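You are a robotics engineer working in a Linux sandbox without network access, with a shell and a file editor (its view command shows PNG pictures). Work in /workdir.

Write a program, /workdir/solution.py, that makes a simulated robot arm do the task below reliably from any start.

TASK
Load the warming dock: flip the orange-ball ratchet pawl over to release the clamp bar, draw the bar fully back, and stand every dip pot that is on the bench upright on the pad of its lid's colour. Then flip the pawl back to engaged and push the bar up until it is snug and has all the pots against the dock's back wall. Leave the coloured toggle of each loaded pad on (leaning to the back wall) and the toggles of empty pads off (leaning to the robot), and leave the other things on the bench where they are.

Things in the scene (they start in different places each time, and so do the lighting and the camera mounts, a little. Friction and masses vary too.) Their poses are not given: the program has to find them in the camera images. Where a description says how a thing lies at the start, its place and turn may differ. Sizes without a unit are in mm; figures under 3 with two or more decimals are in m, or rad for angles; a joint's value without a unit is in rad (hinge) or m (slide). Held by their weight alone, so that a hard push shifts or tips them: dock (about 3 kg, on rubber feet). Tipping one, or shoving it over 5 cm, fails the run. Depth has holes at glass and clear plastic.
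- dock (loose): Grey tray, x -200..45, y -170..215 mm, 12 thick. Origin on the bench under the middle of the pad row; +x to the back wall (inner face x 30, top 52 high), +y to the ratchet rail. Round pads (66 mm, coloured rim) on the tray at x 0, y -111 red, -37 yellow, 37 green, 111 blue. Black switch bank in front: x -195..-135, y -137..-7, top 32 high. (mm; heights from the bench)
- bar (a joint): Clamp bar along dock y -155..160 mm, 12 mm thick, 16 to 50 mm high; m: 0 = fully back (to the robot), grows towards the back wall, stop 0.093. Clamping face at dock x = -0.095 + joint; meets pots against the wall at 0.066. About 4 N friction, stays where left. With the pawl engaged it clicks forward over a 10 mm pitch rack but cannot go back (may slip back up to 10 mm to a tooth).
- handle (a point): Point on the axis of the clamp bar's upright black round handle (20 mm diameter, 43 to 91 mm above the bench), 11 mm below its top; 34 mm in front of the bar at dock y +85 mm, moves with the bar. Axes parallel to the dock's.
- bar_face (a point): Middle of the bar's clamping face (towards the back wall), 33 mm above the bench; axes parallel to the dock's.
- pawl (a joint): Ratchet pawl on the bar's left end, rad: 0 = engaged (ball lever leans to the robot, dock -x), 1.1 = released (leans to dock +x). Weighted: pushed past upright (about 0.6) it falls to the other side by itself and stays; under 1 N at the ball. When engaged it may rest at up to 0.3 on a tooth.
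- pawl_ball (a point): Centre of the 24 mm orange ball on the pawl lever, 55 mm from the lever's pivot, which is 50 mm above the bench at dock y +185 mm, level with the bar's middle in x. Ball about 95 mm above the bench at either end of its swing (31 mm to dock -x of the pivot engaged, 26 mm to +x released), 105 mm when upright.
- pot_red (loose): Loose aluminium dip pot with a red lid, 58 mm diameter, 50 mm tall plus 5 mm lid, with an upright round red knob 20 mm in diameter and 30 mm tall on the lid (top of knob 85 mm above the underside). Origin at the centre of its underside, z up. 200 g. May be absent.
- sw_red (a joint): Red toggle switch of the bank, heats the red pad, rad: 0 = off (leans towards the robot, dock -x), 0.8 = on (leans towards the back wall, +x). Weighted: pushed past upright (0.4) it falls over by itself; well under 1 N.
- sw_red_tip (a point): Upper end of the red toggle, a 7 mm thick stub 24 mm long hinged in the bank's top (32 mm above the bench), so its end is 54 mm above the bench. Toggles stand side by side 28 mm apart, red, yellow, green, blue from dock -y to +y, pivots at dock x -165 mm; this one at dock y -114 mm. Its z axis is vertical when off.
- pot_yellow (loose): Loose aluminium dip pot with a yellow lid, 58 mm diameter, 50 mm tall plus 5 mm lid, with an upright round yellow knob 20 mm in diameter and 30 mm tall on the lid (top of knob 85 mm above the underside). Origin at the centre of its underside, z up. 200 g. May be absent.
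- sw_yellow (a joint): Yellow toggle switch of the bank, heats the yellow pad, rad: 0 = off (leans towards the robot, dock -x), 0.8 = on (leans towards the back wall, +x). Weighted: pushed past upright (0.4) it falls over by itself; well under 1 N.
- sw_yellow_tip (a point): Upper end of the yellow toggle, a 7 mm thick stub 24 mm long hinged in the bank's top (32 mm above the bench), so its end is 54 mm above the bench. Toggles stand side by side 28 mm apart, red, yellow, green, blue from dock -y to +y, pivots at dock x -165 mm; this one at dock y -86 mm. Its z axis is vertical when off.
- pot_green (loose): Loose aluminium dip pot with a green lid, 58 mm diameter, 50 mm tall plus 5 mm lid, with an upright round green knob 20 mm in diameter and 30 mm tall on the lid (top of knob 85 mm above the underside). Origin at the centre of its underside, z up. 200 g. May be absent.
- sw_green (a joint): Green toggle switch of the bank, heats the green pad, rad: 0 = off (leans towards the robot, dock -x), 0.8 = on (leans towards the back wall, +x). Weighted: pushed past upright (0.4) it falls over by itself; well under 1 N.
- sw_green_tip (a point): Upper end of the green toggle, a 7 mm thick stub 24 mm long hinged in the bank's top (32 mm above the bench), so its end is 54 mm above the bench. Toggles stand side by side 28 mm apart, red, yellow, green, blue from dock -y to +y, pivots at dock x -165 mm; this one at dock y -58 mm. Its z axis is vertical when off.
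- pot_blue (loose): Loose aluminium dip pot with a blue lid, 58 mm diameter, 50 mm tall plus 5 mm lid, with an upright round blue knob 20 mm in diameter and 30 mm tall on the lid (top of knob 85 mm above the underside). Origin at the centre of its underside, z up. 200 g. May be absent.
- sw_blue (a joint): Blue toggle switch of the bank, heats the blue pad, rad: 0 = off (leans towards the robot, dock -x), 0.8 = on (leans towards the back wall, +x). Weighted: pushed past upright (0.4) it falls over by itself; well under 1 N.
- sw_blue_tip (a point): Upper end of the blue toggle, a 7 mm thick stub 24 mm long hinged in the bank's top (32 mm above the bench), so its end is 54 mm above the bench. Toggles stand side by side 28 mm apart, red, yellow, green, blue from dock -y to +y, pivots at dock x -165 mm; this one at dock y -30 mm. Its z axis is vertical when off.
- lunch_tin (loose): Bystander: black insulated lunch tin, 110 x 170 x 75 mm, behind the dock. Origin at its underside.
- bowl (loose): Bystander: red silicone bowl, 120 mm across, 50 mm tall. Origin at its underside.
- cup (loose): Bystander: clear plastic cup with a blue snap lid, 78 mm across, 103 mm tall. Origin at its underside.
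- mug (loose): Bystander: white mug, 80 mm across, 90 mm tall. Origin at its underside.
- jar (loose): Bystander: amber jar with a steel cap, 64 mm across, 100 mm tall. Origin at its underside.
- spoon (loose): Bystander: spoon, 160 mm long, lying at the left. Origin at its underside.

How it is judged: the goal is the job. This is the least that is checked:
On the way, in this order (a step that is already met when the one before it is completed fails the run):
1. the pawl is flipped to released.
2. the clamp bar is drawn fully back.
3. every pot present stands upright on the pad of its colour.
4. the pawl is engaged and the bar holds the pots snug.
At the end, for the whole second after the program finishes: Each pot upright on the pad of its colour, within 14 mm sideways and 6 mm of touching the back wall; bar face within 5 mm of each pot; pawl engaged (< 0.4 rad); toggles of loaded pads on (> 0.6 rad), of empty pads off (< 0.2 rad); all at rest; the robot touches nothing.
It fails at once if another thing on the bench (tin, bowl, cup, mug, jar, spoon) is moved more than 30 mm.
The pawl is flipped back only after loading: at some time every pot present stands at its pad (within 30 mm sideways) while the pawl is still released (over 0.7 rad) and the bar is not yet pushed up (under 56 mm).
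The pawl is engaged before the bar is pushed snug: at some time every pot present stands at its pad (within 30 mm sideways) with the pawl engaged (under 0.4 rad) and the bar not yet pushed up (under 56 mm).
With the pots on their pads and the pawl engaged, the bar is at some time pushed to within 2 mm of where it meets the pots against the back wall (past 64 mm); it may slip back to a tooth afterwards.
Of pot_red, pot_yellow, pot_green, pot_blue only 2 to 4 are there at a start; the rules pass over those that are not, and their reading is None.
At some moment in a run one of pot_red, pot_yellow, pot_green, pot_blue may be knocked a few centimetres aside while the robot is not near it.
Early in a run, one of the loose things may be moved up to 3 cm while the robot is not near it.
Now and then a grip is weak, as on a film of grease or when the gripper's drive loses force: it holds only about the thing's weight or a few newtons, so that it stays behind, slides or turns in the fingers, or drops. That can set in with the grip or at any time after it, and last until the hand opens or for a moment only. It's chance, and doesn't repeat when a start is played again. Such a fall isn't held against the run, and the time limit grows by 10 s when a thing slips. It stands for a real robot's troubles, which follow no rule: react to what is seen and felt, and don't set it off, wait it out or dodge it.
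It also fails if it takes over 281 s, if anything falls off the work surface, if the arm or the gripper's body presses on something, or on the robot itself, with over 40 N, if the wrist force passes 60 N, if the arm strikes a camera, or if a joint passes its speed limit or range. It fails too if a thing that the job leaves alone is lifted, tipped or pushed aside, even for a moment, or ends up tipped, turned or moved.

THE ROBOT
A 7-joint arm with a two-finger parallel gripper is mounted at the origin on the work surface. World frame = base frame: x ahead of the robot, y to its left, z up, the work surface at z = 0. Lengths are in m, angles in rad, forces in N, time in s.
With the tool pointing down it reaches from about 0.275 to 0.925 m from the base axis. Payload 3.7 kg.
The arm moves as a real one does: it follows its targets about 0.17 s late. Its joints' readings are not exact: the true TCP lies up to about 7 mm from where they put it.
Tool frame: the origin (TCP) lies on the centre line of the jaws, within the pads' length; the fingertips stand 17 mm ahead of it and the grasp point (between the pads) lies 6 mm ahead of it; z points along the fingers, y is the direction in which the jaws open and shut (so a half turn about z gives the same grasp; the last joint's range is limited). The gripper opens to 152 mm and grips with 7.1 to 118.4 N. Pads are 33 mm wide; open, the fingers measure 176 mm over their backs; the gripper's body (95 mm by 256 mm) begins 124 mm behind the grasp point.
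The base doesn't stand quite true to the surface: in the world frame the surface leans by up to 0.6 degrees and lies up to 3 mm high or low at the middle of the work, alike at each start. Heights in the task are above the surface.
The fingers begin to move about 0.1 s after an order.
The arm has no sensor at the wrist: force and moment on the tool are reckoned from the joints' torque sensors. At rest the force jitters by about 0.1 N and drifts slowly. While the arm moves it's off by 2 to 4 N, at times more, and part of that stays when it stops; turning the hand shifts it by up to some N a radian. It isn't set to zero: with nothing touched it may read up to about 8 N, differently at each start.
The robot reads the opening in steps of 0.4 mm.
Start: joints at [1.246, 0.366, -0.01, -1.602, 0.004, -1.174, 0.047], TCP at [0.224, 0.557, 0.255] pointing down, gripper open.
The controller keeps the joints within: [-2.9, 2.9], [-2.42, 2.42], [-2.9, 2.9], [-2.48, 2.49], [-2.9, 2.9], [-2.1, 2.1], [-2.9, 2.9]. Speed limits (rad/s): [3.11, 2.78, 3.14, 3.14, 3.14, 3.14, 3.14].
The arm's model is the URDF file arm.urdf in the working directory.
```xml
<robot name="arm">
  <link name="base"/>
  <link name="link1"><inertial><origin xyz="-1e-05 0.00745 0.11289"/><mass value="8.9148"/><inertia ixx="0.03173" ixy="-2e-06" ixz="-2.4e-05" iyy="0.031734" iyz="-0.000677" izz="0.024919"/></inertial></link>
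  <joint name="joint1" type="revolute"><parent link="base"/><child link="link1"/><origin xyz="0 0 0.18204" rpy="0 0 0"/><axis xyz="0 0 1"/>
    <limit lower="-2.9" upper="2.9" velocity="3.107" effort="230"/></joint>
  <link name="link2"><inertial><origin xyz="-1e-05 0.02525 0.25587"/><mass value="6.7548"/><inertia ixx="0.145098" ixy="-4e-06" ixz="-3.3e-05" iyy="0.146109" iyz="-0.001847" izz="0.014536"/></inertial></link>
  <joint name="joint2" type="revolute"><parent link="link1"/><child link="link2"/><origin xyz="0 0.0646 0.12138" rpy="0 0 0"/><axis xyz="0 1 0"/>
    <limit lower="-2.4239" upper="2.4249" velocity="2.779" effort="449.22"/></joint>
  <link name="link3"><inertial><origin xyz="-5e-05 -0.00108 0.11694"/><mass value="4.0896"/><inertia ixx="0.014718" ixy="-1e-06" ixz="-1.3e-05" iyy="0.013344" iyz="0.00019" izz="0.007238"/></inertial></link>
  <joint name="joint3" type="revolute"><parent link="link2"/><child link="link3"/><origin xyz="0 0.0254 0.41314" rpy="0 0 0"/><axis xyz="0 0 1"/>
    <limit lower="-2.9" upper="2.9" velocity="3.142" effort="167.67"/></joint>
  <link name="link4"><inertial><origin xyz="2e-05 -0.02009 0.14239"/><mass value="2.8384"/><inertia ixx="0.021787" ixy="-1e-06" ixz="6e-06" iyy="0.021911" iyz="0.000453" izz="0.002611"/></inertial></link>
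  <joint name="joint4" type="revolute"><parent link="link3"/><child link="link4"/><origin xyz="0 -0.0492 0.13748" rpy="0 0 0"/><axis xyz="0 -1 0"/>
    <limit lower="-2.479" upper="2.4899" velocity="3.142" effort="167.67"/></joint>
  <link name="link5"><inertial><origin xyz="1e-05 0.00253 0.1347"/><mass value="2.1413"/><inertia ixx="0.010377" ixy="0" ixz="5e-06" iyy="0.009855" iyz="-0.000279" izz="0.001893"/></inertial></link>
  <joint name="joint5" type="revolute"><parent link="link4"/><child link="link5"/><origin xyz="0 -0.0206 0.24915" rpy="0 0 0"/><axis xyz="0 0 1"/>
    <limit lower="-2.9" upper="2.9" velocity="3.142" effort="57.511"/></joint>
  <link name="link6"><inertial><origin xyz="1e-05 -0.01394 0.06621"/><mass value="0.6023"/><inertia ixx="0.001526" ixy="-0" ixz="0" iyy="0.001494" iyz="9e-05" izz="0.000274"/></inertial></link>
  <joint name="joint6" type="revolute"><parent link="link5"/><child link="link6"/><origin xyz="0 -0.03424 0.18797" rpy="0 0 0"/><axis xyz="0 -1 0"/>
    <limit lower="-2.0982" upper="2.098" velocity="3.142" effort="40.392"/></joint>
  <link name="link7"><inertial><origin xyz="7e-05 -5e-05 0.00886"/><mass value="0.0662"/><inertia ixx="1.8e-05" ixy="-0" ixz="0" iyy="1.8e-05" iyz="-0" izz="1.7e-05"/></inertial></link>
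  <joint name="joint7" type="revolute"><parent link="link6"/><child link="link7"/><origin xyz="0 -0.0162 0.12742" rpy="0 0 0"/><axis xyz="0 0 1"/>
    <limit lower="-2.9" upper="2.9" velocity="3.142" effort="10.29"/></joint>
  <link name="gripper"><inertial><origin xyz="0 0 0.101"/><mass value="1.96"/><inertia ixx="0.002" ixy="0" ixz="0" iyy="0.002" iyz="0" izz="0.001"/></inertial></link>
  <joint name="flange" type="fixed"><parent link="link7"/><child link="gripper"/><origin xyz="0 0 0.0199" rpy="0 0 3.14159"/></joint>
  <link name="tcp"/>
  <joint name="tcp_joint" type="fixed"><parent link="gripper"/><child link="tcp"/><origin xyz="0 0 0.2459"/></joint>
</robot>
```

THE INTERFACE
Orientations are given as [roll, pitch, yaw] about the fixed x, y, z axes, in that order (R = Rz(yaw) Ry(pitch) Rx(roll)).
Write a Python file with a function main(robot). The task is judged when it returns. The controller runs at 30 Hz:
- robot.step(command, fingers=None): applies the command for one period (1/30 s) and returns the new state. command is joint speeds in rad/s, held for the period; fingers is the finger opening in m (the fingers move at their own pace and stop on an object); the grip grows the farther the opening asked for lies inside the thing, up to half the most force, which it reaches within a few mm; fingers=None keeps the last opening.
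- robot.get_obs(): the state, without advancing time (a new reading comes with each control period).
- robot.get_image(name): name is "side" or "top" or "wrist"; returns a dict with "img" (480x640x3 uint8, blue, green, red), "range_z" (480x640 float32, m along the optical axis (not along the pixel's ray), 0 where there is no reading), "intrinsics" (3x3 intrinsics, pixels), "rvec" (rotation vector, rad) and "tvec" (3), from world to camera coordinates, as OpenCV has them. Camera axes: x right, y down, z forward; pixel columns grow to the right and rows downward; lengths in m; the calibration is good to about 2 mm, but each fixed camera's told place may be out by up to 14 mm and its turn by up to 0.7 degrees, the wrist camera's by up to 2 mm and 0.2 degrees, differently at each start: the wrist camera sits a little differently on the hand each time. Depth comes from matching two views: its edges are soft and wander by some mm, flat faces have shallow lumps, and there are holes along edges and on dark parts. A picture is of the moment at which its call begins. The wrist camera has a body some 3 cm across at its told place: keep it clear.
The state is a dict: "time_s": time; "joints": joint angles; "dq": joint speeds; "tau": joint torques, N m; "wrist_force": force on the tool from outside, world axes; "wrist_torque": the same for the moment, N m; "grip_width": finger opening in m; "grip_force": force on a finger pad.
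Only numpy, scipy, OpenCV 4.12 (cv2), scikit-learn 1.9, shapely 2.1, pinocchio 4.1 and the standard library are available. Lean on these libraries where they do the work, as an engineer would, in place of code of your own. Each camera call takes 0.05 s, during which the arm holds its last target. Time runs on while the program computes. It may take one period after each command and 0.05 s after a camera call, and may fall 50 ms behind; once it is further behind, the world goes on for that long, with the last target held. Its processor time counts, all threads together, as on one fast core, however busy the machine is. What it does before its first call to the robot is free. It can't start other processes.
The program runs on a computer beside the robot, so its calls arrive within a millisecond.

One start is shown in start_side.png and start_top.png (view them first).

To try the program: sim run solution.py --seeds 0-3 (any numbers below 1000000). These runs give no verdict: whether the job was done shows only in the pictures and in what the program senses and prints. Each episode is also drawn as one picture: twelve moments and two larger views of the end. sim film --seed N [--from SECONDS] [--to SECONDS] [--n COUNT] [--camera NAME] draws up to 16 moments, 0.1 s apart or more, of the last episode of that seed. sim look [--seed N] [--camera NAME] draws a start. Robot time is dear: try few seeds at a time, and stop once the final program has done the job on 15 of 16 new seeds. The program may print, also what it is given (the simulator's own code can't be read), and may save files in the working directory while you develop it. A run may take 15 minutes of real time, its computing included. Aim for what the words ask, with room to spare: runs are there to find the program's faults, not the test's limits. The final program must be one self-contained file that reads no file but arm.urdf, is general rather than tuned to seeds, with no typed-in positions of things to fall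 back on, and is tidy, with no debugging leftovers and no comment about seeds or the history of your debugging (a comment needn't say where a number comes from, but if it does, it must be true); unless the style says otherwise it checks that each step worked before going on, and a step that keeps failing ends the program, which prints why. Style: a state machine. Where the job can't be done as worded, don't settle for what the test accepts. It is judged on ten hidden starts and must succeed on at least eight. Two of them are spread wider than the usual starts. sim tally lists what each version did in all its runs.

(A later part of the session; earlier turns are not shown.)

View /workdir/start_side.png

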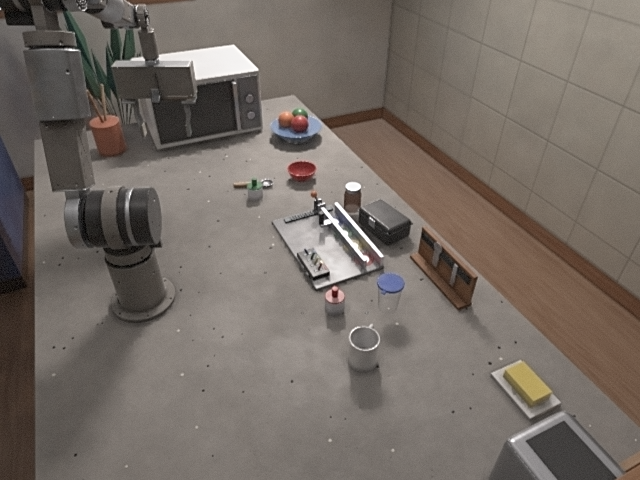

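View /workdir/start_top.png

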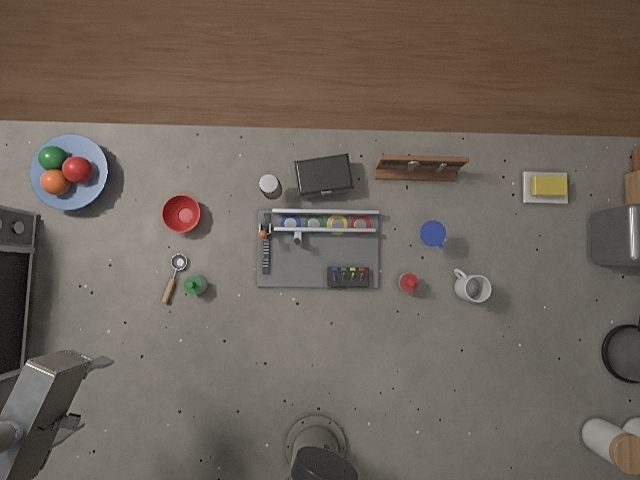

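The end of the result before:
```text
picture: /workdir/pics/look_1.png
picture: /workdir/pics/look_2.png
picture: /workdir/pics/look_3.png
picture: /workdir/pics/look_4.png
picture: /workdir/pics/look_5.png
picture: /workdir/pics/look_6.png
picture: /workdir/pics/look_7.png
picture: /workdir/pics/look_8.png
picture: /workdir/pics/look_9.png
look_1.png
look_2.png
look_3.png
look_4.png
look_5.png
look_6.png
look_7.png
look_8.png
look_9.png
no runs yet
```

```bash
cd /workdir; python3 -c "
import cv2,numpy as np
I=[cv2.imread(f'pics/look_{i}.png') for i in range(1,10)]
print([i.shape for i in I])
I=[i[80:400] for i in I[:8]]
cv2.imwrite('/tmp/m.png',np.vstack([np.hstack(I[k:k+2]) for k in (0,2,4,6)]))"
```

View /tmp/m.png

View /workdir/pics/look_9.png

```text
[(480, 640, 3), (480, 640, 3), (480, 640, 3), (480, 640, 3), (480, 640, 3), (480, 640, 3), (480, 640, 3), (480, 640, 3), (480, 640, 3)]
```

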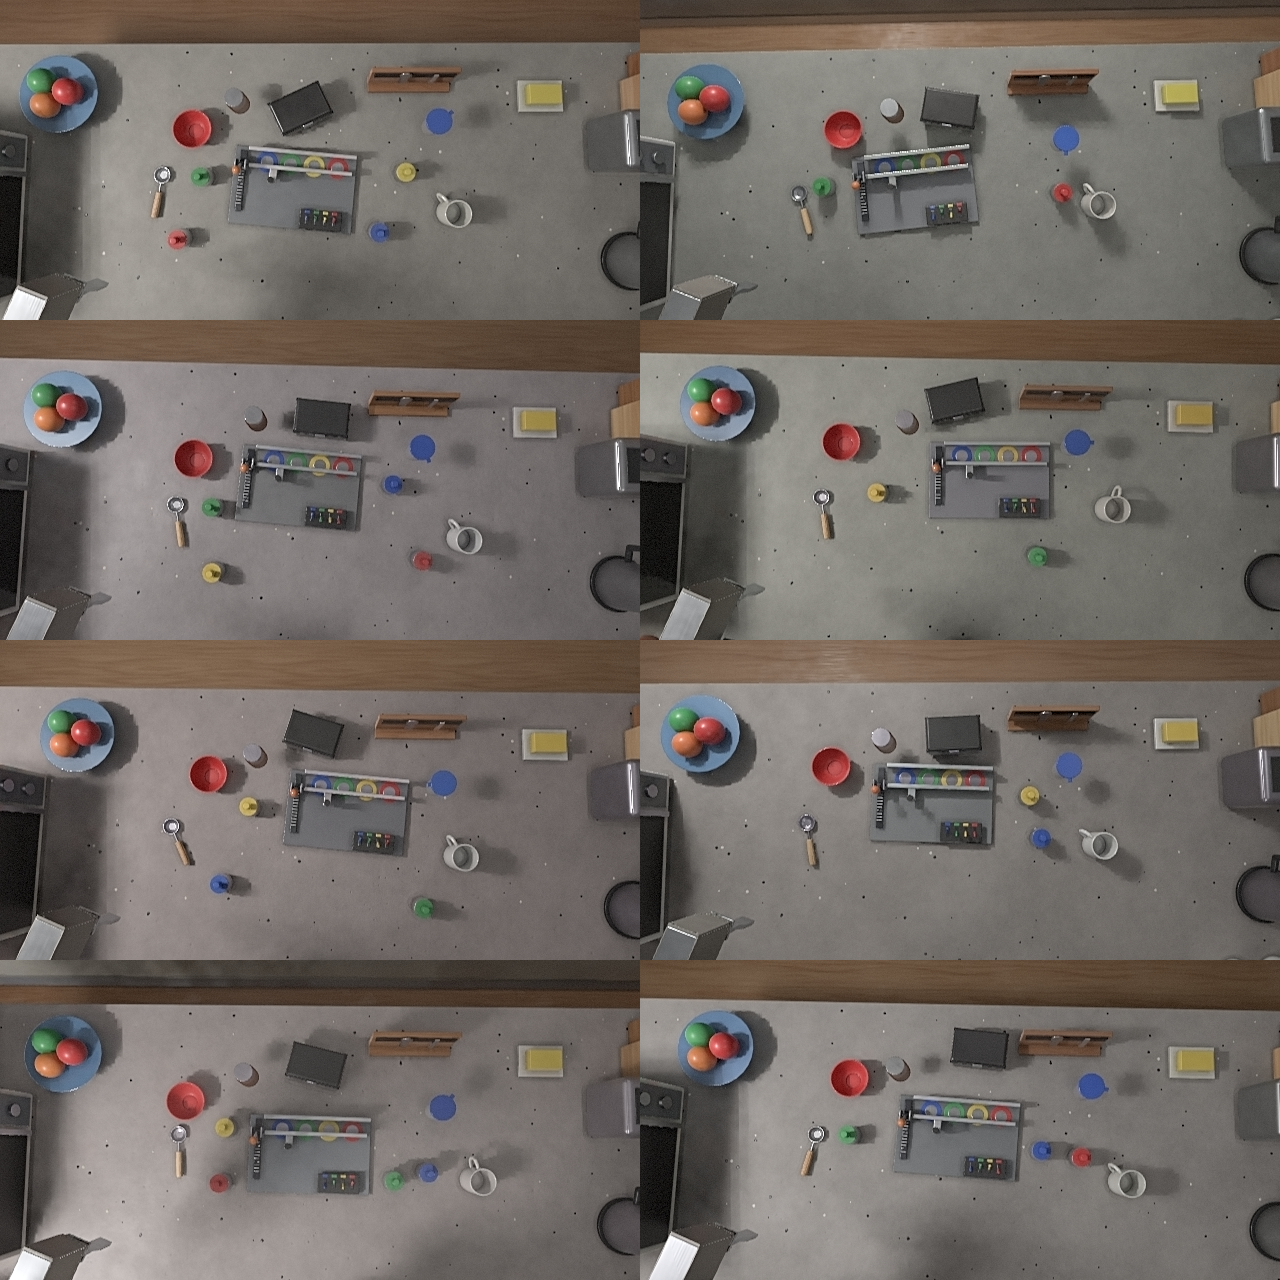

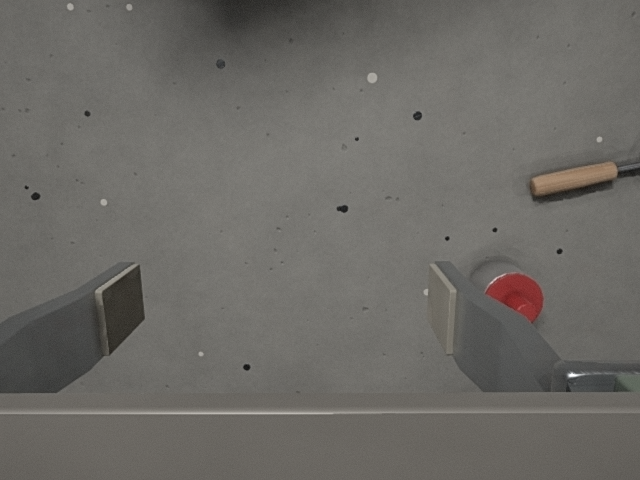

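```bash
cd /workdir; mkdir -p data; cat > probe0.py <<'E'
import numpy as np, pickle, time
def main(robot):
    d={n:robot.get_image(n) for n in ('top','side','wrist')}
    d['obs']=robot.get_obs()
    for w in (0.06,0.0):
        for i in range(45):
            o=robot.step(np.zeros(7),w)
            if i%4==0: print(round(o['time_s'],2),o['grip_width'],o['grip_force'])
        d[w]={n:robot.get_image(n) for n in ('top','side','wrist')}
    pickle.dump(d,open('data/p0.pkl','wb'))
E
sim run probe0.py --seeds 0; python3 -c "
import pickle,numpy as np,cv2,pinocchio as pin
np.set_printoptions(precision=4,suppress=True)
d=pickle.load(open('data/p0.pkl','rb'));print(d['obs'])
m=pin.buildModelFromUrdf('arm.urdf');D=m.createData();pin.framesForwardKinematics(m,D,np.array(d['obs']['joints']));T=D.oMf[m.getFrameId('tcp')].homogeneous;print(T)
for n in ('top','side','wrist'):
  i=d[n];R=cv2.Rodrigues(np.array(i['rvec']))[0];C=np.eye(4);C[:3,:3]=R.T;C[:3,3]=-R.T@i['tvec'];print(n,i['intrinsics'],C,sep='\n')
print(np.linalg.inv(T)@C)
f=lambda i,a,b:np.hstack([i['img'],cv2.applyColorMap(np.clip((i['range_z']-a)/(b-a)*255,0,255).astype('u1'),cv2.COLORMAP_TURBO)])
cv2.imwrite('/tmp/m.png',np.vstack([f(d['top'],np.median(d['top']['range_z'])-.15,np.median(d['top']['range_z'])+.05),f(d[0.06]['wrist'],0,.5),f(d[0.0]['wrist'],0,.5)]))
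"
```

View /tmp/m.png

```text
seed 0: ran (4.75 s)
  peaks (forces smoothed over 0.04 s; joint_speed as a share of its limit): {'wrist_N': 0.1, 'joint_speed': 0.0}
  printed:
    0.18 0.15252 0.0
    0.32 0.144708 0.0
    0.45 0.116808 0.0
    0.58 0.087048 0.0
    0.72 0.062868 0.0
    0.85 0.060264 0.0
    0.98 0.059892 0.0
    1.12 0.059892 0.0
    1.25 0.059892 0.0
    1.38 0.059892 0.0
    1.52 0.059892 0.0
    1.65 0.059892 0.0
    1.83 0.059892 0.0
    1.97 0.052452 0.0
    2.1 0.024552 0.0
    2.23 0.002232 0.0
    2.37 0.000372 0.0
    2.5 0.000372 0.0
    2.63 0.000372 0.0
    2.77 0.000372 0.0
    2.9 0.000372 0.0
    3.03 0.000372 0.0
    3.17 0.000372 0.0
    3.3 0.000372 0.0
seed 0 drawn, picture: /workdir/pics/film_1_0.png
1 run
{'time_s': 0.15, 'joints': array([ 1.2458,  0.3669, -0.01  , -1.6026,  0.004 , -1.1737,  0.0468]), 'dq': array([ 0.0009,  0.0014, -0.0013,  0.0012,  0.0028, -0.0004,  0.0002]), 'tau': array([  0.9129, -50.7869,  -1.7371,  21.3434,  -0.7635,  -0.5501,
        -0.1181]), 'wrist_force': array([ 1.8291,  1.4395, -2.215 ]), 'wrist_torque': array([ 0.1733, -0.4089, -0.1095]), 'grip_force': 0.0, 'grip_width': 0.15252}
[[ 0.3734  0.9277 -0.0006  0.2239]
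 [ 0.9277 -0.3734 -0.0014  0.5562]
 [-0.0015 -0.0001 -1.      0.2548]
 [ 0.      0.      0.      1.    ]]
top
[[393.8601   0.     324.4626]
 [  0.     393.8601 242.0058]
 [  0.       0.       1.    ]]
[[-0.013  -0.9974  0.0711  0.5301]
 [-0.9999  0.0123 -0.0103 -0.017 ]
 [ 0.0094 -0.0712 -0.9974  1.2479]
 [ 0.      0.      0.      1.    ]]
side
[[485.5053   0.     323.3446]
 [  0.     485.5053 231.2161]
 [  0.       0.       1.    ]]
[[ 0.895  -0.2652  0.3586  0.0335]
 [-0.446  -0.5408  0.7132 -1.1612]
 [ 0.0047 -0.7983 -0.6023  1.0385]
 [ 0.      0.      0.      1.    ]]
wrist
[[476.3975   0.     327.345 ]
 [  0.     476.3975 241.6816]
 [  0.       0.       1.    ]]
[[ 0.9279 -0.3632 -0.0847  0.2751]
 [-0.3729 -0.9032 -0.2125  0.6252]
 [ 0.0007  0.2288 -0.9735  0.4806]
 [ 0.      0.      0.      1.    ]]
[[ 0.0005 -0.9738 -0.2273  0.0829]
 [ 1.      0.0004  0.0008  0.0217]
 [-0.0007 -0.2273  0.9738 -0.2259]
 [ 0.      0.      0.      1.    ]]
```

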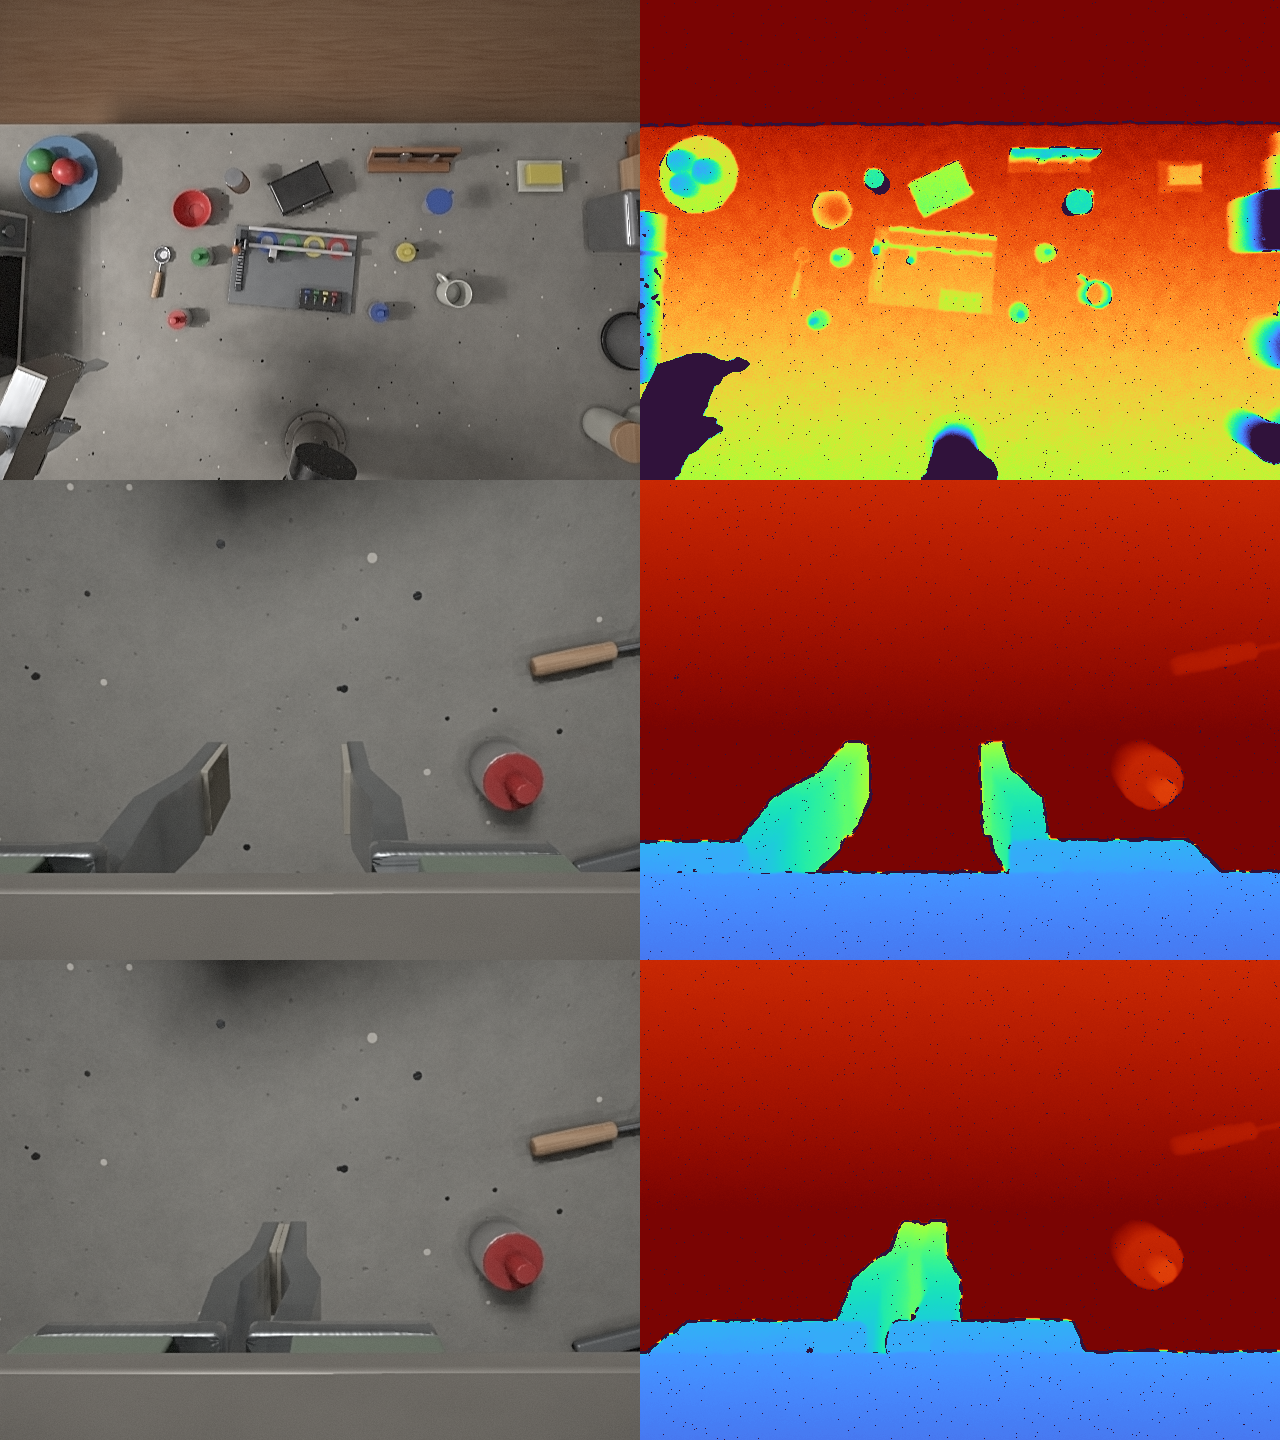

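```bash
cd /workdir; cat > probe1.py <<'E'
import numpy as np, pickle, cv2, pinocchio as pin
m=pin.buildModelFromUrdf('arm.urdf');D=m.createData();F=m.getFrameId('tcp')
def fk(q):
    pin.framesForwardKinematics(m,D,q);return D.oMf[F].homogeneous.copy()
def ik(q,p,R):
    q=q.copy();fr=[0,1,3,4,5,6]
    for i in range(20):
        T=fk(q);e=np.r_[p-T[:3,3],pin.log3(R@T[:3,:3].T)]
        if np.abs(e).max()<1e-6:break
        J=pin.computeFrameJacobian(m,D,q,F,pin.LOCAL_WORLD_ALIGNED)[:,fr]
        q[fr]+=np.linalg.solve(J.T@J+1e-6*np.eye(6),J.T@e)
    return q
def down(a): return np.array([[np.cos(a),np.sin(a),0],[np.sin(a),-np.cos(a),0],[0,0,-1]])
def main(robot):
    np.set_printoptions(precision=4,suppress=True,linewidth=200)
    q=np.array(robot.get_obs()['joints']);out=[];log=[]
    for p,a,w in [((.5,.36,.2),.6,.15),((.55,.03,.23),-.08,.15),((.55,.03,.14),-.08,.15),((.45,-.06,.12),-.08,.15),((.58,-.3,.13),-.08,.06),((.55,.03,.2),1.5,0.0),((.5,-.5,.3),0,0.0)]:
        T=fk(q);p=np.array(p);dr=pin.log3(down(a)@T[:3,:3].T);N=50
        for i in range(N+18):
            s=min(1,(i+1)/N);s=s**3*(10-15*s+6*s*s)
            qn=ik(q,T[:3,3]+(p-T[:3,3])*s,pin.exp3(dr*s)@T[:3,:3]);o=robot.step((qn-q)*30,w);q=qn;log.append((q,o))
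        im=robot.get_image('wrist');out.append((im,o,robot.get_image('side')))
        R=cv2.Rodrigues(np.array(im['rvec']))[0];C=np.eye(4);C[:3,:3]=R.T;C[:3,3]=-R.T@im['tvec']
        X=np.linalg.inv(fk(o['joints']))@C
        print(o['joints']-q,X[:3,3],pin.log3(X[:3,:3]),o['wrist_force'])
    pickle.dump((out,log),open('data/p1.pkl','wb'))
E
sim run probe1.py --seeds 0; cat > viz.py <<'E'
import numpy as np,cv2
def cloud(i):
    K=i['intrinsics'];R=cv2.Rodrigues(np.array(i['rvec']))[0];v,u=np.mgrid[:480,:640];z=i['range_z']
    return (np.dstack([(u-K[0,2])/K[0,0]*z,(v-K[1,2])/K[1,1]*z,z])-i['tvec'])@R
def f(i,a=-.01,b=.11): return np.hstack([i['img'],cv2.applyColorMap(np.clip((cloud(i)[...,2]-a)/(b-a)*255,0,255).astype('u1'),cv2.COLORMAP_TURBO)])
E
python3 -c "
from viz import *;import pickle
o,l=pickle.load(open('data/p1.pkl','rb'))
cv2.imwrite('/tmp/m.png',np.vstack([f(o[k][0]) for k in (1,2,3)]));cv2.imwrite('/tmp/n.png',np.vstack([f(o[k][0]) for k in (0,4,5)]))"
```

View /tmp/m.png

View /tmp/n.png

```text
seed 0: ran (17.87 s)
  peaks (forces smoothed over 0.04 s; joint_speed as a share of its limit): {'wrist_N': 2.27, 'joint_speed': 0.36}
  printed:
    [ 0.0013 -0.0009  0.      0.0006 -0.0008 -0.0001 -0.    ] [ 0.0829  0.0217 -0.2259] [-0.1806 -0.1794  1.5628] [ 3.9752  1.863  -4.7902]
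    [ 0.0011 -0.0011 -0.      0.0005  0.0006  0.0002  0.    ] [ 0.0829  0.0217 -0.2259] [-0.1806 -0.1794  1.5628] [ 4.4899 -2.1139 -4.4194]
    [-0.0003 -0.0007 -0.      0.0008 -0.001   0.      0.    ] [ 0.0829  0.0217 -0.2259] [-0.1806 -0.1794  1.5628] [ 4.0746 -0.9247 -2.5205]
    [ 0.0002 -0.0006 -0.      0.0008 -0.0001  0.0001 -0.    ] [ 0.0829  0.0217 -0.2259] [-0.1806 -0.1794  1.5628] [ 4.7056 -2.1358 -2.5889]
    [ 0.0003 -0.0009  0.      0.0006  0.0004  0.0001 -0.    ] [ 0.0829  0.0217 -0.2259] [-0.1806 -0.1794  1.5628] [ 3.6634 -1.9429 -4.0408]
    [-0.0004 -0.0005 -0.      0.001   0.0008  0.0001  0.    ] [ 0.0829  0.0217 -0.2259] [-0.1806 -0.1794  1.5628] [-0.6769  2.9992 -2.7807]
    [ 0.0006 -0.0012  0.      0.0002 -0.0013 -0.     -0.0001] [ 0.0829  0.0217 -0.2259] [-0.1806 -0.1794  1.5628] [ 4.1406 -1.5579 -2.6887]
seed 0 drawn, picture: /workdir/pics/film_2_0.png
1 run
```

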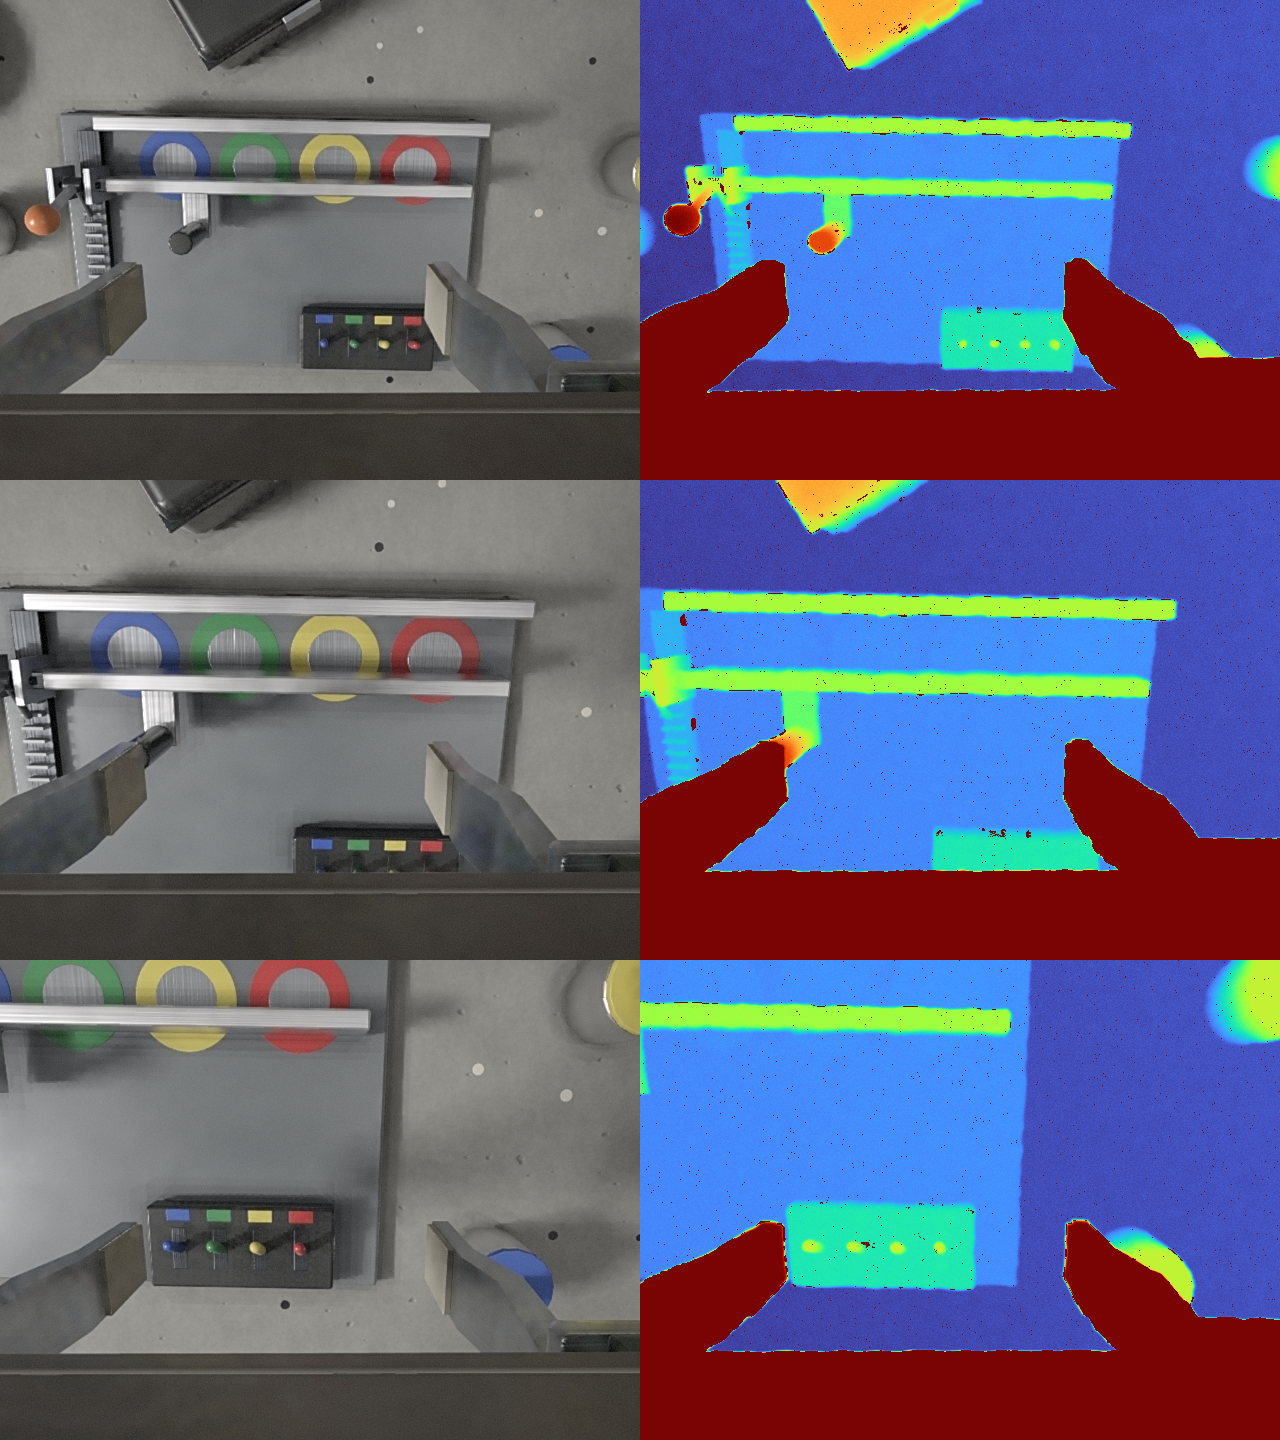

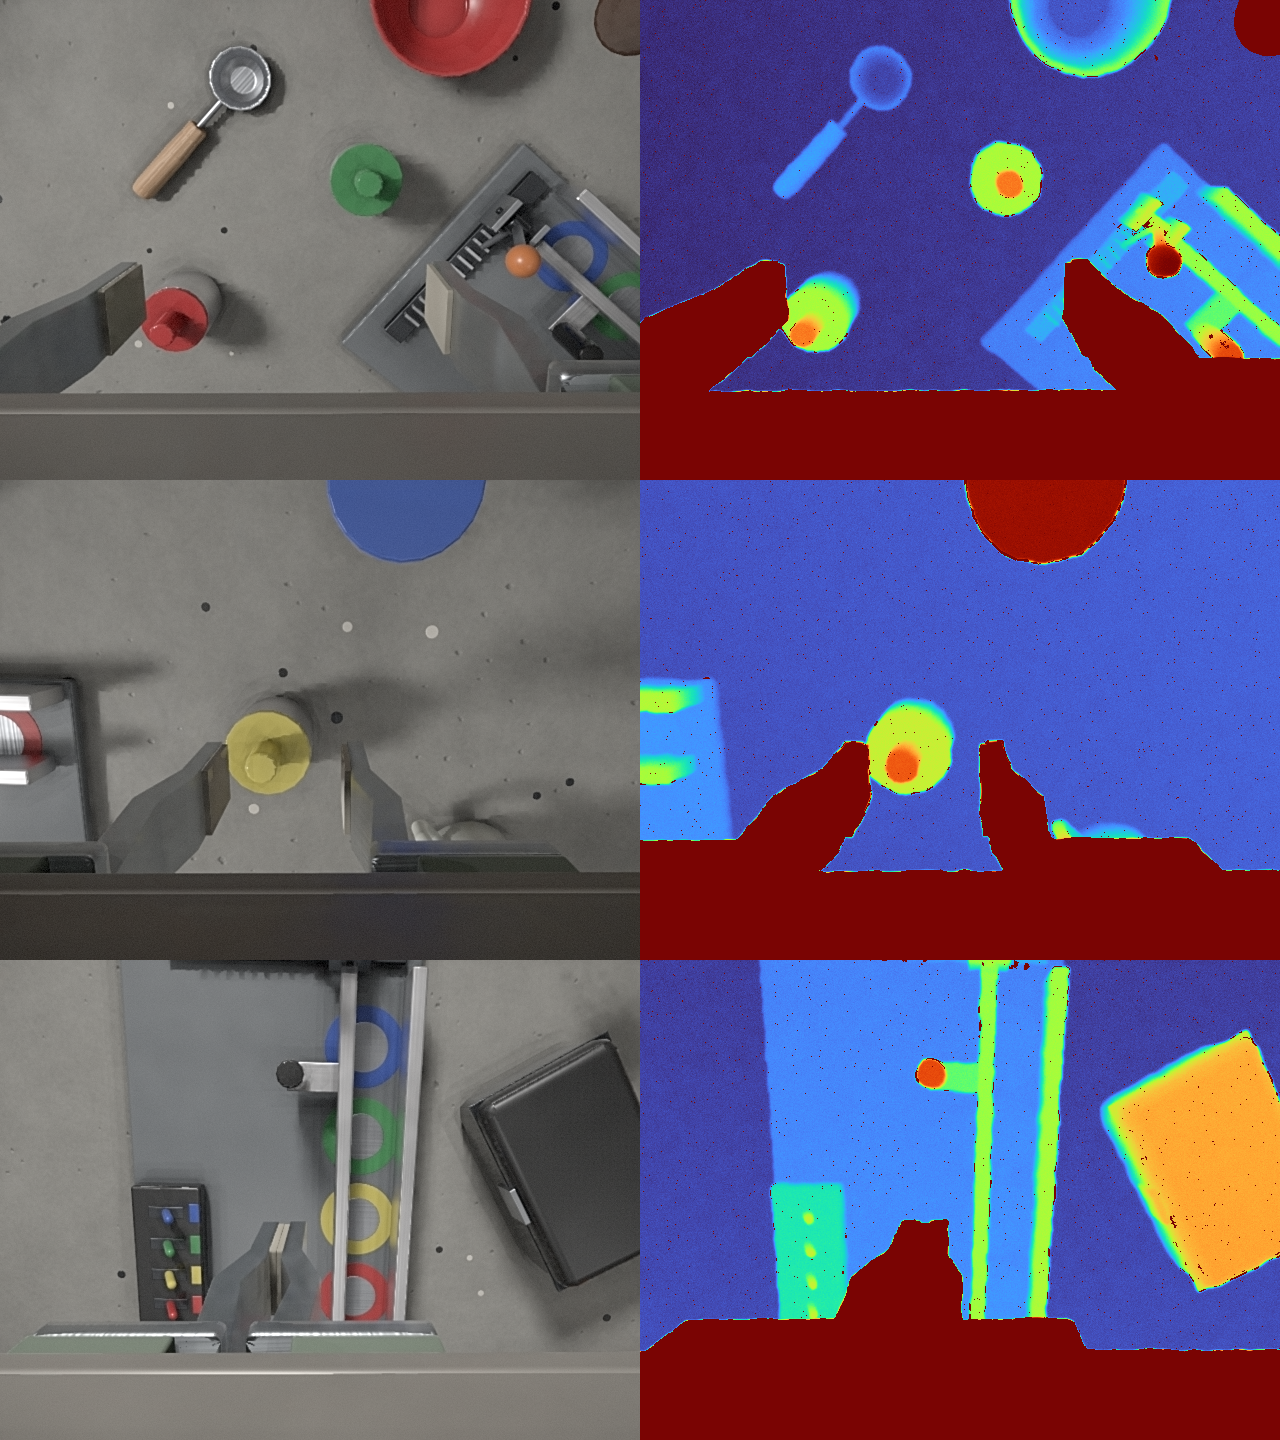

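```bash
cd /workdir; cat > an1.py <<'E'
from viz import *;import pickle
from probe1 import fk
np.set_printoptions(precision=1,suppress=True,linewidth=200)
o,l=pickle.load(open('data/p1.pkl','rb'))
for k in (1,4,5):
    im,ob,_=o[k];T=fk(ob['joints']);P=(cloud(im)[im['range_z']>0]-T[:3,3])@T[:3,:3]*1000
    print('w',ob['grip_width'])
    for z in range(-110,26,10):
        s=P[abs(P[:,2]-z)<2]
        if len(s)>8 and (s[:,1]<0).any() and (s[:,1]>0).any(): print(z,len(s),'x',np.percentile(s[:,0],[1,99]),'y-',np.percentile(s[s[:,1]<0,1],[1,99]),'y+',np.percentile(s[s[:,1]>0,1],[1,99]))
rows=[]
for k in (1,0,3,5):
    im=o[k][0];P=cloud(im);ok=(im['range_z']>0)&(P[...,2]<.1)
    p=P[ok];c=im['img'][ok];a=-.103;R=np.array([[np.cos(a),-np.sin(a)],[np.sin(a),np.cos(a)]])
    xy=(p[:,:2]-[.607,.04])@R;i=np.argsort(p[:,2])
    u=((.24-xy[i,1])*1400).astype(int);v=((.06-xy[i,0])*1400).astype(int);g=(u>=0)&(u<639)&(v>=0)&(v<399)
    A=np.zeros((400,640,3),'u1');H=np.zeros((400,640))
    for du,dv in((1,1),(0,1),(1,0),(0,0)): A[v[g]+dv,u[g]+du]=c[i][g];H[v[g]+dv,u[g]+du]=p[i,2][g]
    rows.append(np.hstack([A,cv2.applyColorMap(np.clip(H*2550,0,255).astype('u1'),cv2.COLORMAP_TURBO)]))
    h,e=np.histogram(p[:,2]*1000,np.arange(-10,100,.5));print(k,[e[j]+.25 for j in range(4,len(h)-4) if h[j]==h[j-4:j+5].max() and h[j]>120])
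cv2.imwrite('/tmp/m.png',np.vstack(rows))
cv2.imwrite('/tmp/n.png',np.vstack([cv2.resize(o[0][0]['img'][130:370,320:640],None,fx=3,fy=3),cv2.resize(o[3][0]['img'][220:340,110:430],None,fx=3,fy=3)]))
for q,ob in l[68:204:4]: print(ob['wrist_force'],(fk(ob['joints'])[:3,3]-fk(q)[:3,3])*1000)
E
python3 an1.py
```

View /tmp/m.png

View /tmp/n.png

```text
w 0.149916
-110 173 x [13.1 23.8] y- [-65.2 -15.8] y+ [ 6.1 99.2]
-100 290 x [ 7.3 18. ] y- [-69.1  -4.5] y+ [30.1 87.6]
-90 439 x [ 1.6 16.6] y- [-82.5 -27.3] y+ [ 73.2 108.7]
-80 791 x [-3.5 16.3] y- [-86.2 -74.9] y+ [80.9 92.6]
-70 853 x [-9.  16.4] y- [-92.6 -81.7] y+ [ 81.5 111.4]
-60 1388 x [-14.5  16.3] y- [-93.5 -82.1] y+ [81.1 95.3]
-50 1226 x [-16.8  16.2] y- [-96.  -79.8] y+ [79.  96.3]
-40 944 x [-17.   16.7] y- [-93.7 -77.7] y+ [76.8 89. ]
-30 1018 x [-17.2  16.4] y- [-94.  -75.1] y+ [74.5 88.1]
-20 548 x [-24.4  16.2] y- [-95.7 -74.3] y+ [ 73.8 100.6]
-10 501 x [-24.1  16.2] y- [-97.6 -74.5] y+ [73.9 86.3]
0 411 x [-38.   16.4] y- [-102.3  -74.6] y+ [ 73.7 111. ]
10 309 x [-35.8  16.5] y- [-110.7  -74.9] y+ [ 73.8 184.8]
20 51 x [-51.5  14.9] y- [-137.3  -77.4] y+ [ 18.4 176. ]
w 0.059892
-110 225 x [13.1 24.3] y- [-63.7 -12.2] y+ [  4.3 100.6]
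-100 320 x [ 7.9 19.4] y- [-59.7 -26.7] y+ [ 0.6 98.1]
-90 556 x [ 2.4 16.4] y- [-77.4 -23.2] y+ [35.6 90.2]
-80 524 x [-3.2 16.5] y- [-53.9 -32.7] y+ [35.5 48. ]
-70 491 x [-8.9 16.6] y- [-51.2 -37.8] y+ [36.7 80.2]
-60 879 x [-14.   16.5] y- [-50.6 -37.1] y+ [36.4 50.5]
-50 863 x [-17.9  16.5] y- [-50.6 -34.9] y+ [33.9 52.4]
-40 538 x [-23.   16.4] y- [-49.5 -33.2] y+ [32.2 54.6]
-30 746 x [-19.4  16.3] y- [-60.  -30.1] y+ [29.6 48.4]
-20 290 x [-27.2  16.3] y- [-69.6 -29.7] y+ [27.3 43.3]
-10 265 x [-34.3  16.1] y- [-47.1 -30.4] y+ [28.9 61.7]
0 232 x [-50.9  16.2] y- [-52.6 -20.3] y+ [25.8 77.7]
10 157 x [-56.1  16.2] y- [-51.8 -22.1] y+ [ 28.9 135.5]
20 48 x [-58.3  14.7] y- [-73.2 -31.9] y+ [ 15.4 157. ]
w 0.000372
-110 182 x [13.4 24.2] y- [-63.7  -0.3] y+ [  0.5 101.2]
-100 155 x [ 8.  19.5] y- [-71.6  -2. ] y+ [  5.7 104.2]
-90 500 x [ 3.7 16.6] y- [-76.2  -4.7] y+ [ 4.3 45.2]
-80 417 x [-2.6 16.7] y- [-56.1  -6.7] y+ [ 5.1 59.6]
-70 396 x [-8.5 16.6] y- [-20.9  -6.3] y+ [ 4.3 55.2]
-60 518 x [-3.8 16.4] y- [-21.8  -7.4] y+ [ 3.3 18.9]
-50 434 x [-6.9 16.5] y- [-22.3  -4.4] y+ [ 1.2 94.6]
-40 357 x [-11.1  16.6] y- [-20.8  -3.4] y+ [ 1.3 40.7]
-30 570 x [-13.5  16.4] y- [-12.9  -0.1] y+ [ 0.  62.3]
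-20 161 x [-22.7  16.7] y- [-25.9  -0.3] y+ [ 0.2 89.7]
-10 134 x [-26.7  16.4] y- [-24.8  -0.5] y+ [ 0.2 69.9]
0 116 x [ 2.1 16.8] y- [-16.4  -0.2] y+ [ 0.2 89.7]
10 63 x [-11.2  16.5] y- [-15.3  -0.5] y+ [ 0.4 34.9]
20 13 x [ 8.4 14.7] y- [-15.2  -3.6] y+ [ 1.8 10. ]
1 [np.float64(0.25), np.float64(10.75), np.float64(18.25), np.float64(31.25), np.float64(41.75), np.float64(49.75), np.float64(58.25), np.float64(73.75)]
0 [np.float64(-4.25), np.float64(1.75), np.float64(9.75), np.float64(17.75), np.float64(23.25), np.float64(36.75), np.float64(41.75), np.float64(51.25), np.float64(81.25)]
3 [np.float64(0.25), np.float64(11.25), np.float64(22.25), np.float64(25.25), np.float64(31.75), np.float64(39.75), np.float64(49.75), np.float64(55.75)]
5 [np.float64(-1.25), np.float64(10.75), np.float64(23.25), np.float64(26.25), np.float64(31.75), np.float64(41.25), np.float64(49.75), np.float64(60.75), np.float64(73.75), np.float64(89.25)]
[ 3.9  1.5 -5.6] [0.5 0.2 0.7]
[ 3.5  1.1 -4.7] [0.4 2.6 0.5]
[ 3.   1.6 -4.2] [ 0.  12.4 -0.6]
[ 4.1  1.4 -3.7] [ 0.3 27.3 -3.7]
[ 5.   3.1 -3.1] [-3.7 39.3 -5.6]
[ 4.9  0.7 -3.1] [-5.4 50.5 -4.8]
[ 3.   0.9 -3.6] [-6.1 57.7 -5. ]
[ 4.3  0.5 -2.9] [-6.  59.2 -4.9]
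[ 2.8  0.7 -2.2] [-4.1 55.2 -4.3]
[ 4.3 -4.  -4.3] [-0.8 45.8 -3.3]
[ 5.4 -1.4 -4.2] [-0.1 32.  -2.9]
[ 4.3 -2.7 -3.8] [-1.  17.  -3.6]
[ 3.4 -1.5 -2.6] [-2.7  5.4 -3.5]
[ 5.8 -2.9 -2.8] [-0.8  1.1 -1.7]
[ 6.2 -2.  -3.3] [-0.   0.8 -0.3]
[ 4.4 -2.2 -4.9] [0.3 0.8 0.6]
[ 4.7 -2.2 -4.6] [0.4 0.9 0.7]
[ 4.4 -2.3 -4.6] [0.5 0.9 0.9]
[ 4.5 -2.1 -4.5] [0.5 0.2 1.6]
[ 4.1 -2.  -4.7] [ 0.5 -0.   4.8]
[ 2.7 -3.3 -2.7] [ 1.2  0.1 11.2]
[ 6.2 -1.  -2.7] [ 4.4  0.4 17.9]
[ 4.9 -4.5 -2.9] [ 2.6  0.2 18.2]
[ 4.4 -2.4 -3. ] [ 1.4 -0.  17.4]
[ 5.3 -3.  -4.5] [ 0.9 -0.1 16.6]
[ 5.  -0.8 -3.8] [ 0.7 -0.2 15.1]
[ 4.5 -2.8 -2.4] [ 0.6 -0.3 12.4]
[ 4.5 -0.2 -4.7] [ 0.6 -0.4  9. ]
[ 5.3 -3.6 -3.8] [ 0.6 -0.4  5.3]
[ 5.8 -1.4 -3. ] [ 0.6 -0.4  2.4]
[ 4.9 -1.8 -2.1] [ 0.7 -0.4  1.1]
[ 4.7 -1.6 -2.1] [ 0.8 -0.4  1. ]
[ 4.6 -1.6 -2.4] [ 0.8 -0.4  0.9]
[ 4.2 -1.3 -2.1] [ 0.8 -0.4  0.8]
```

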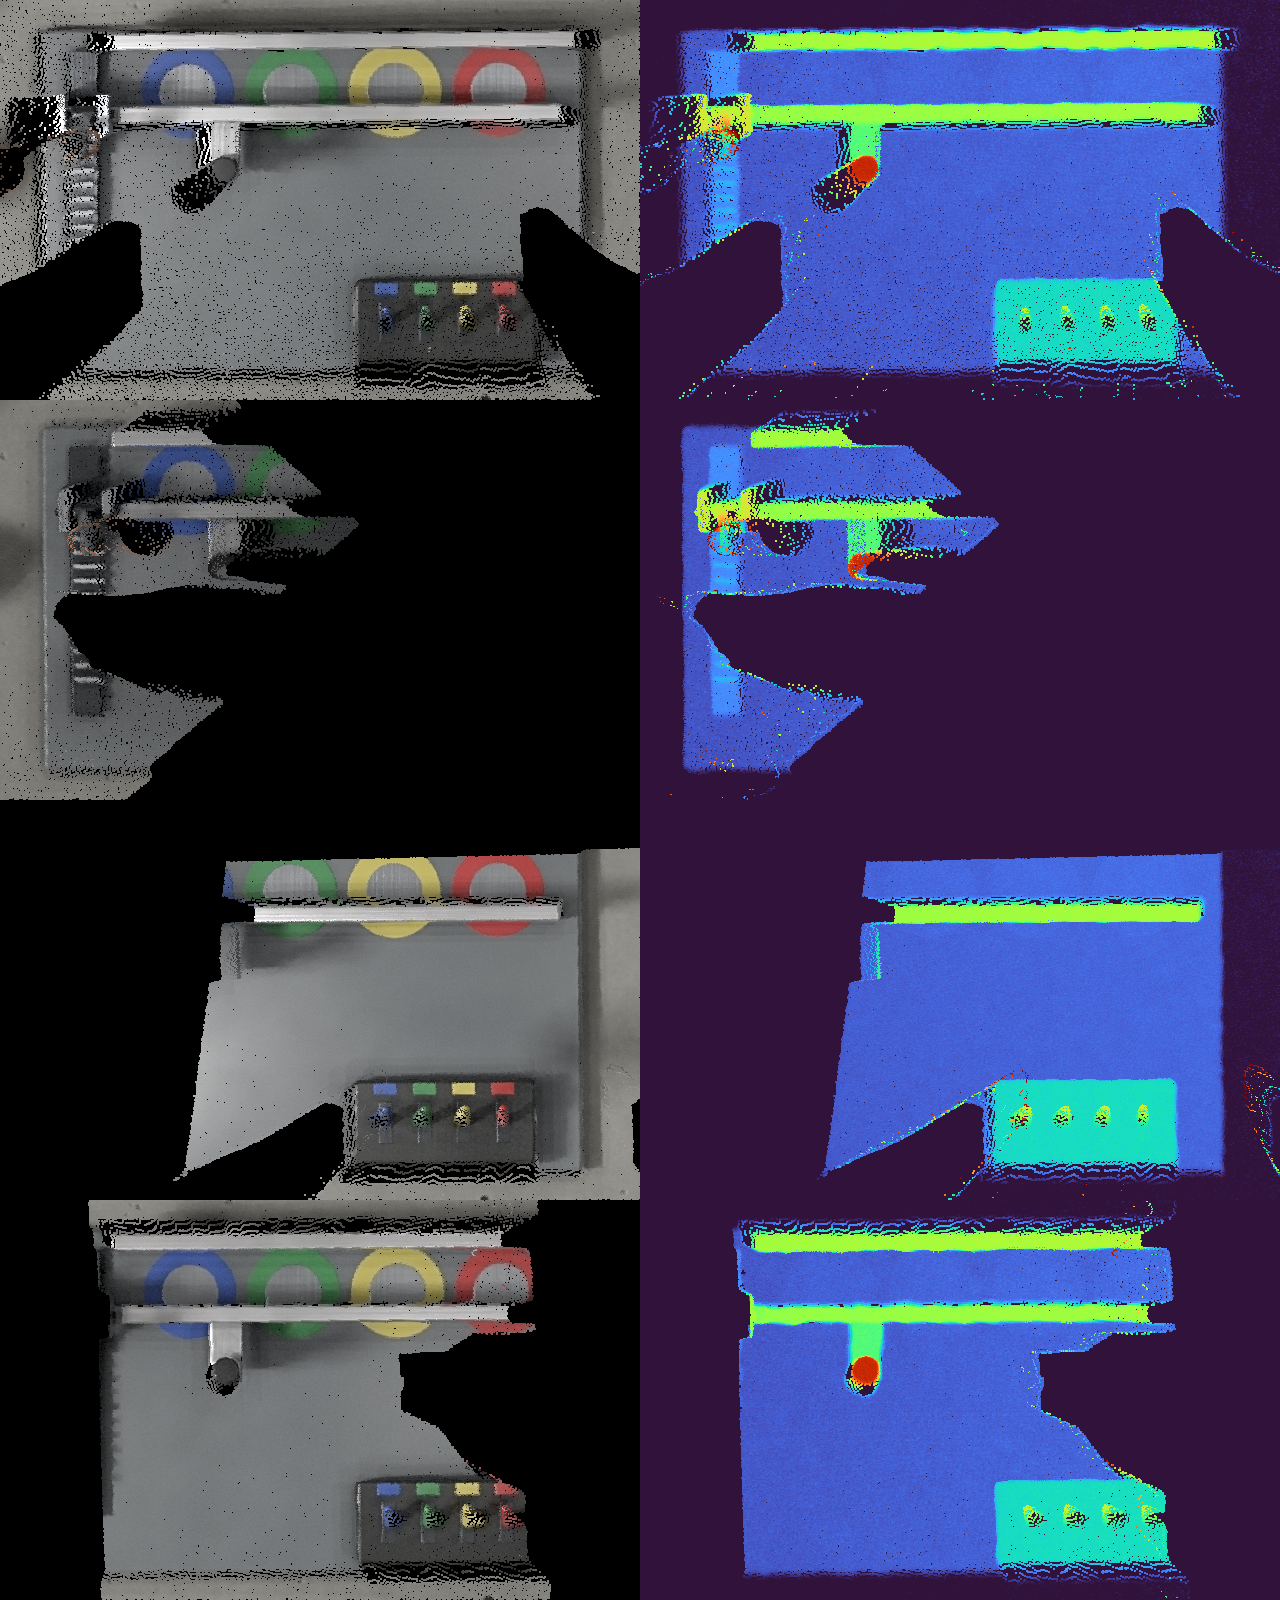

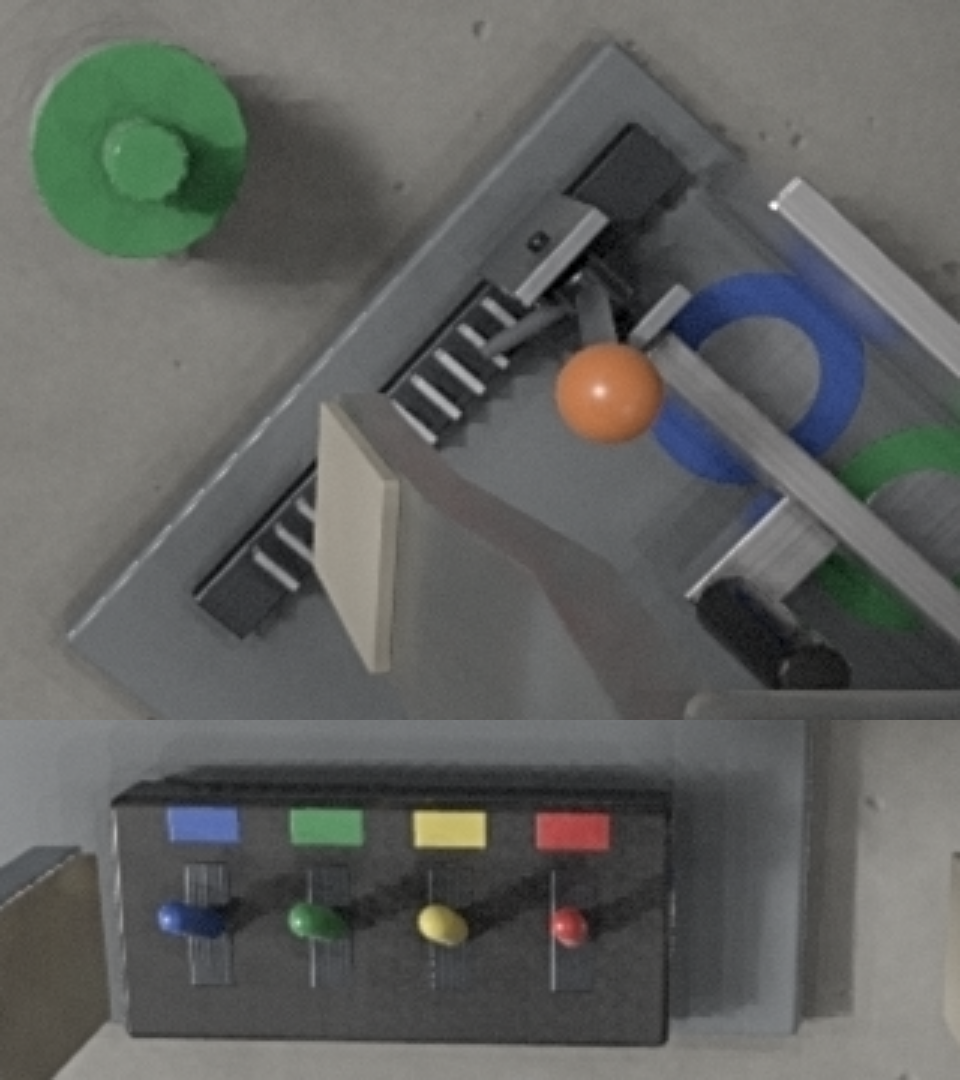

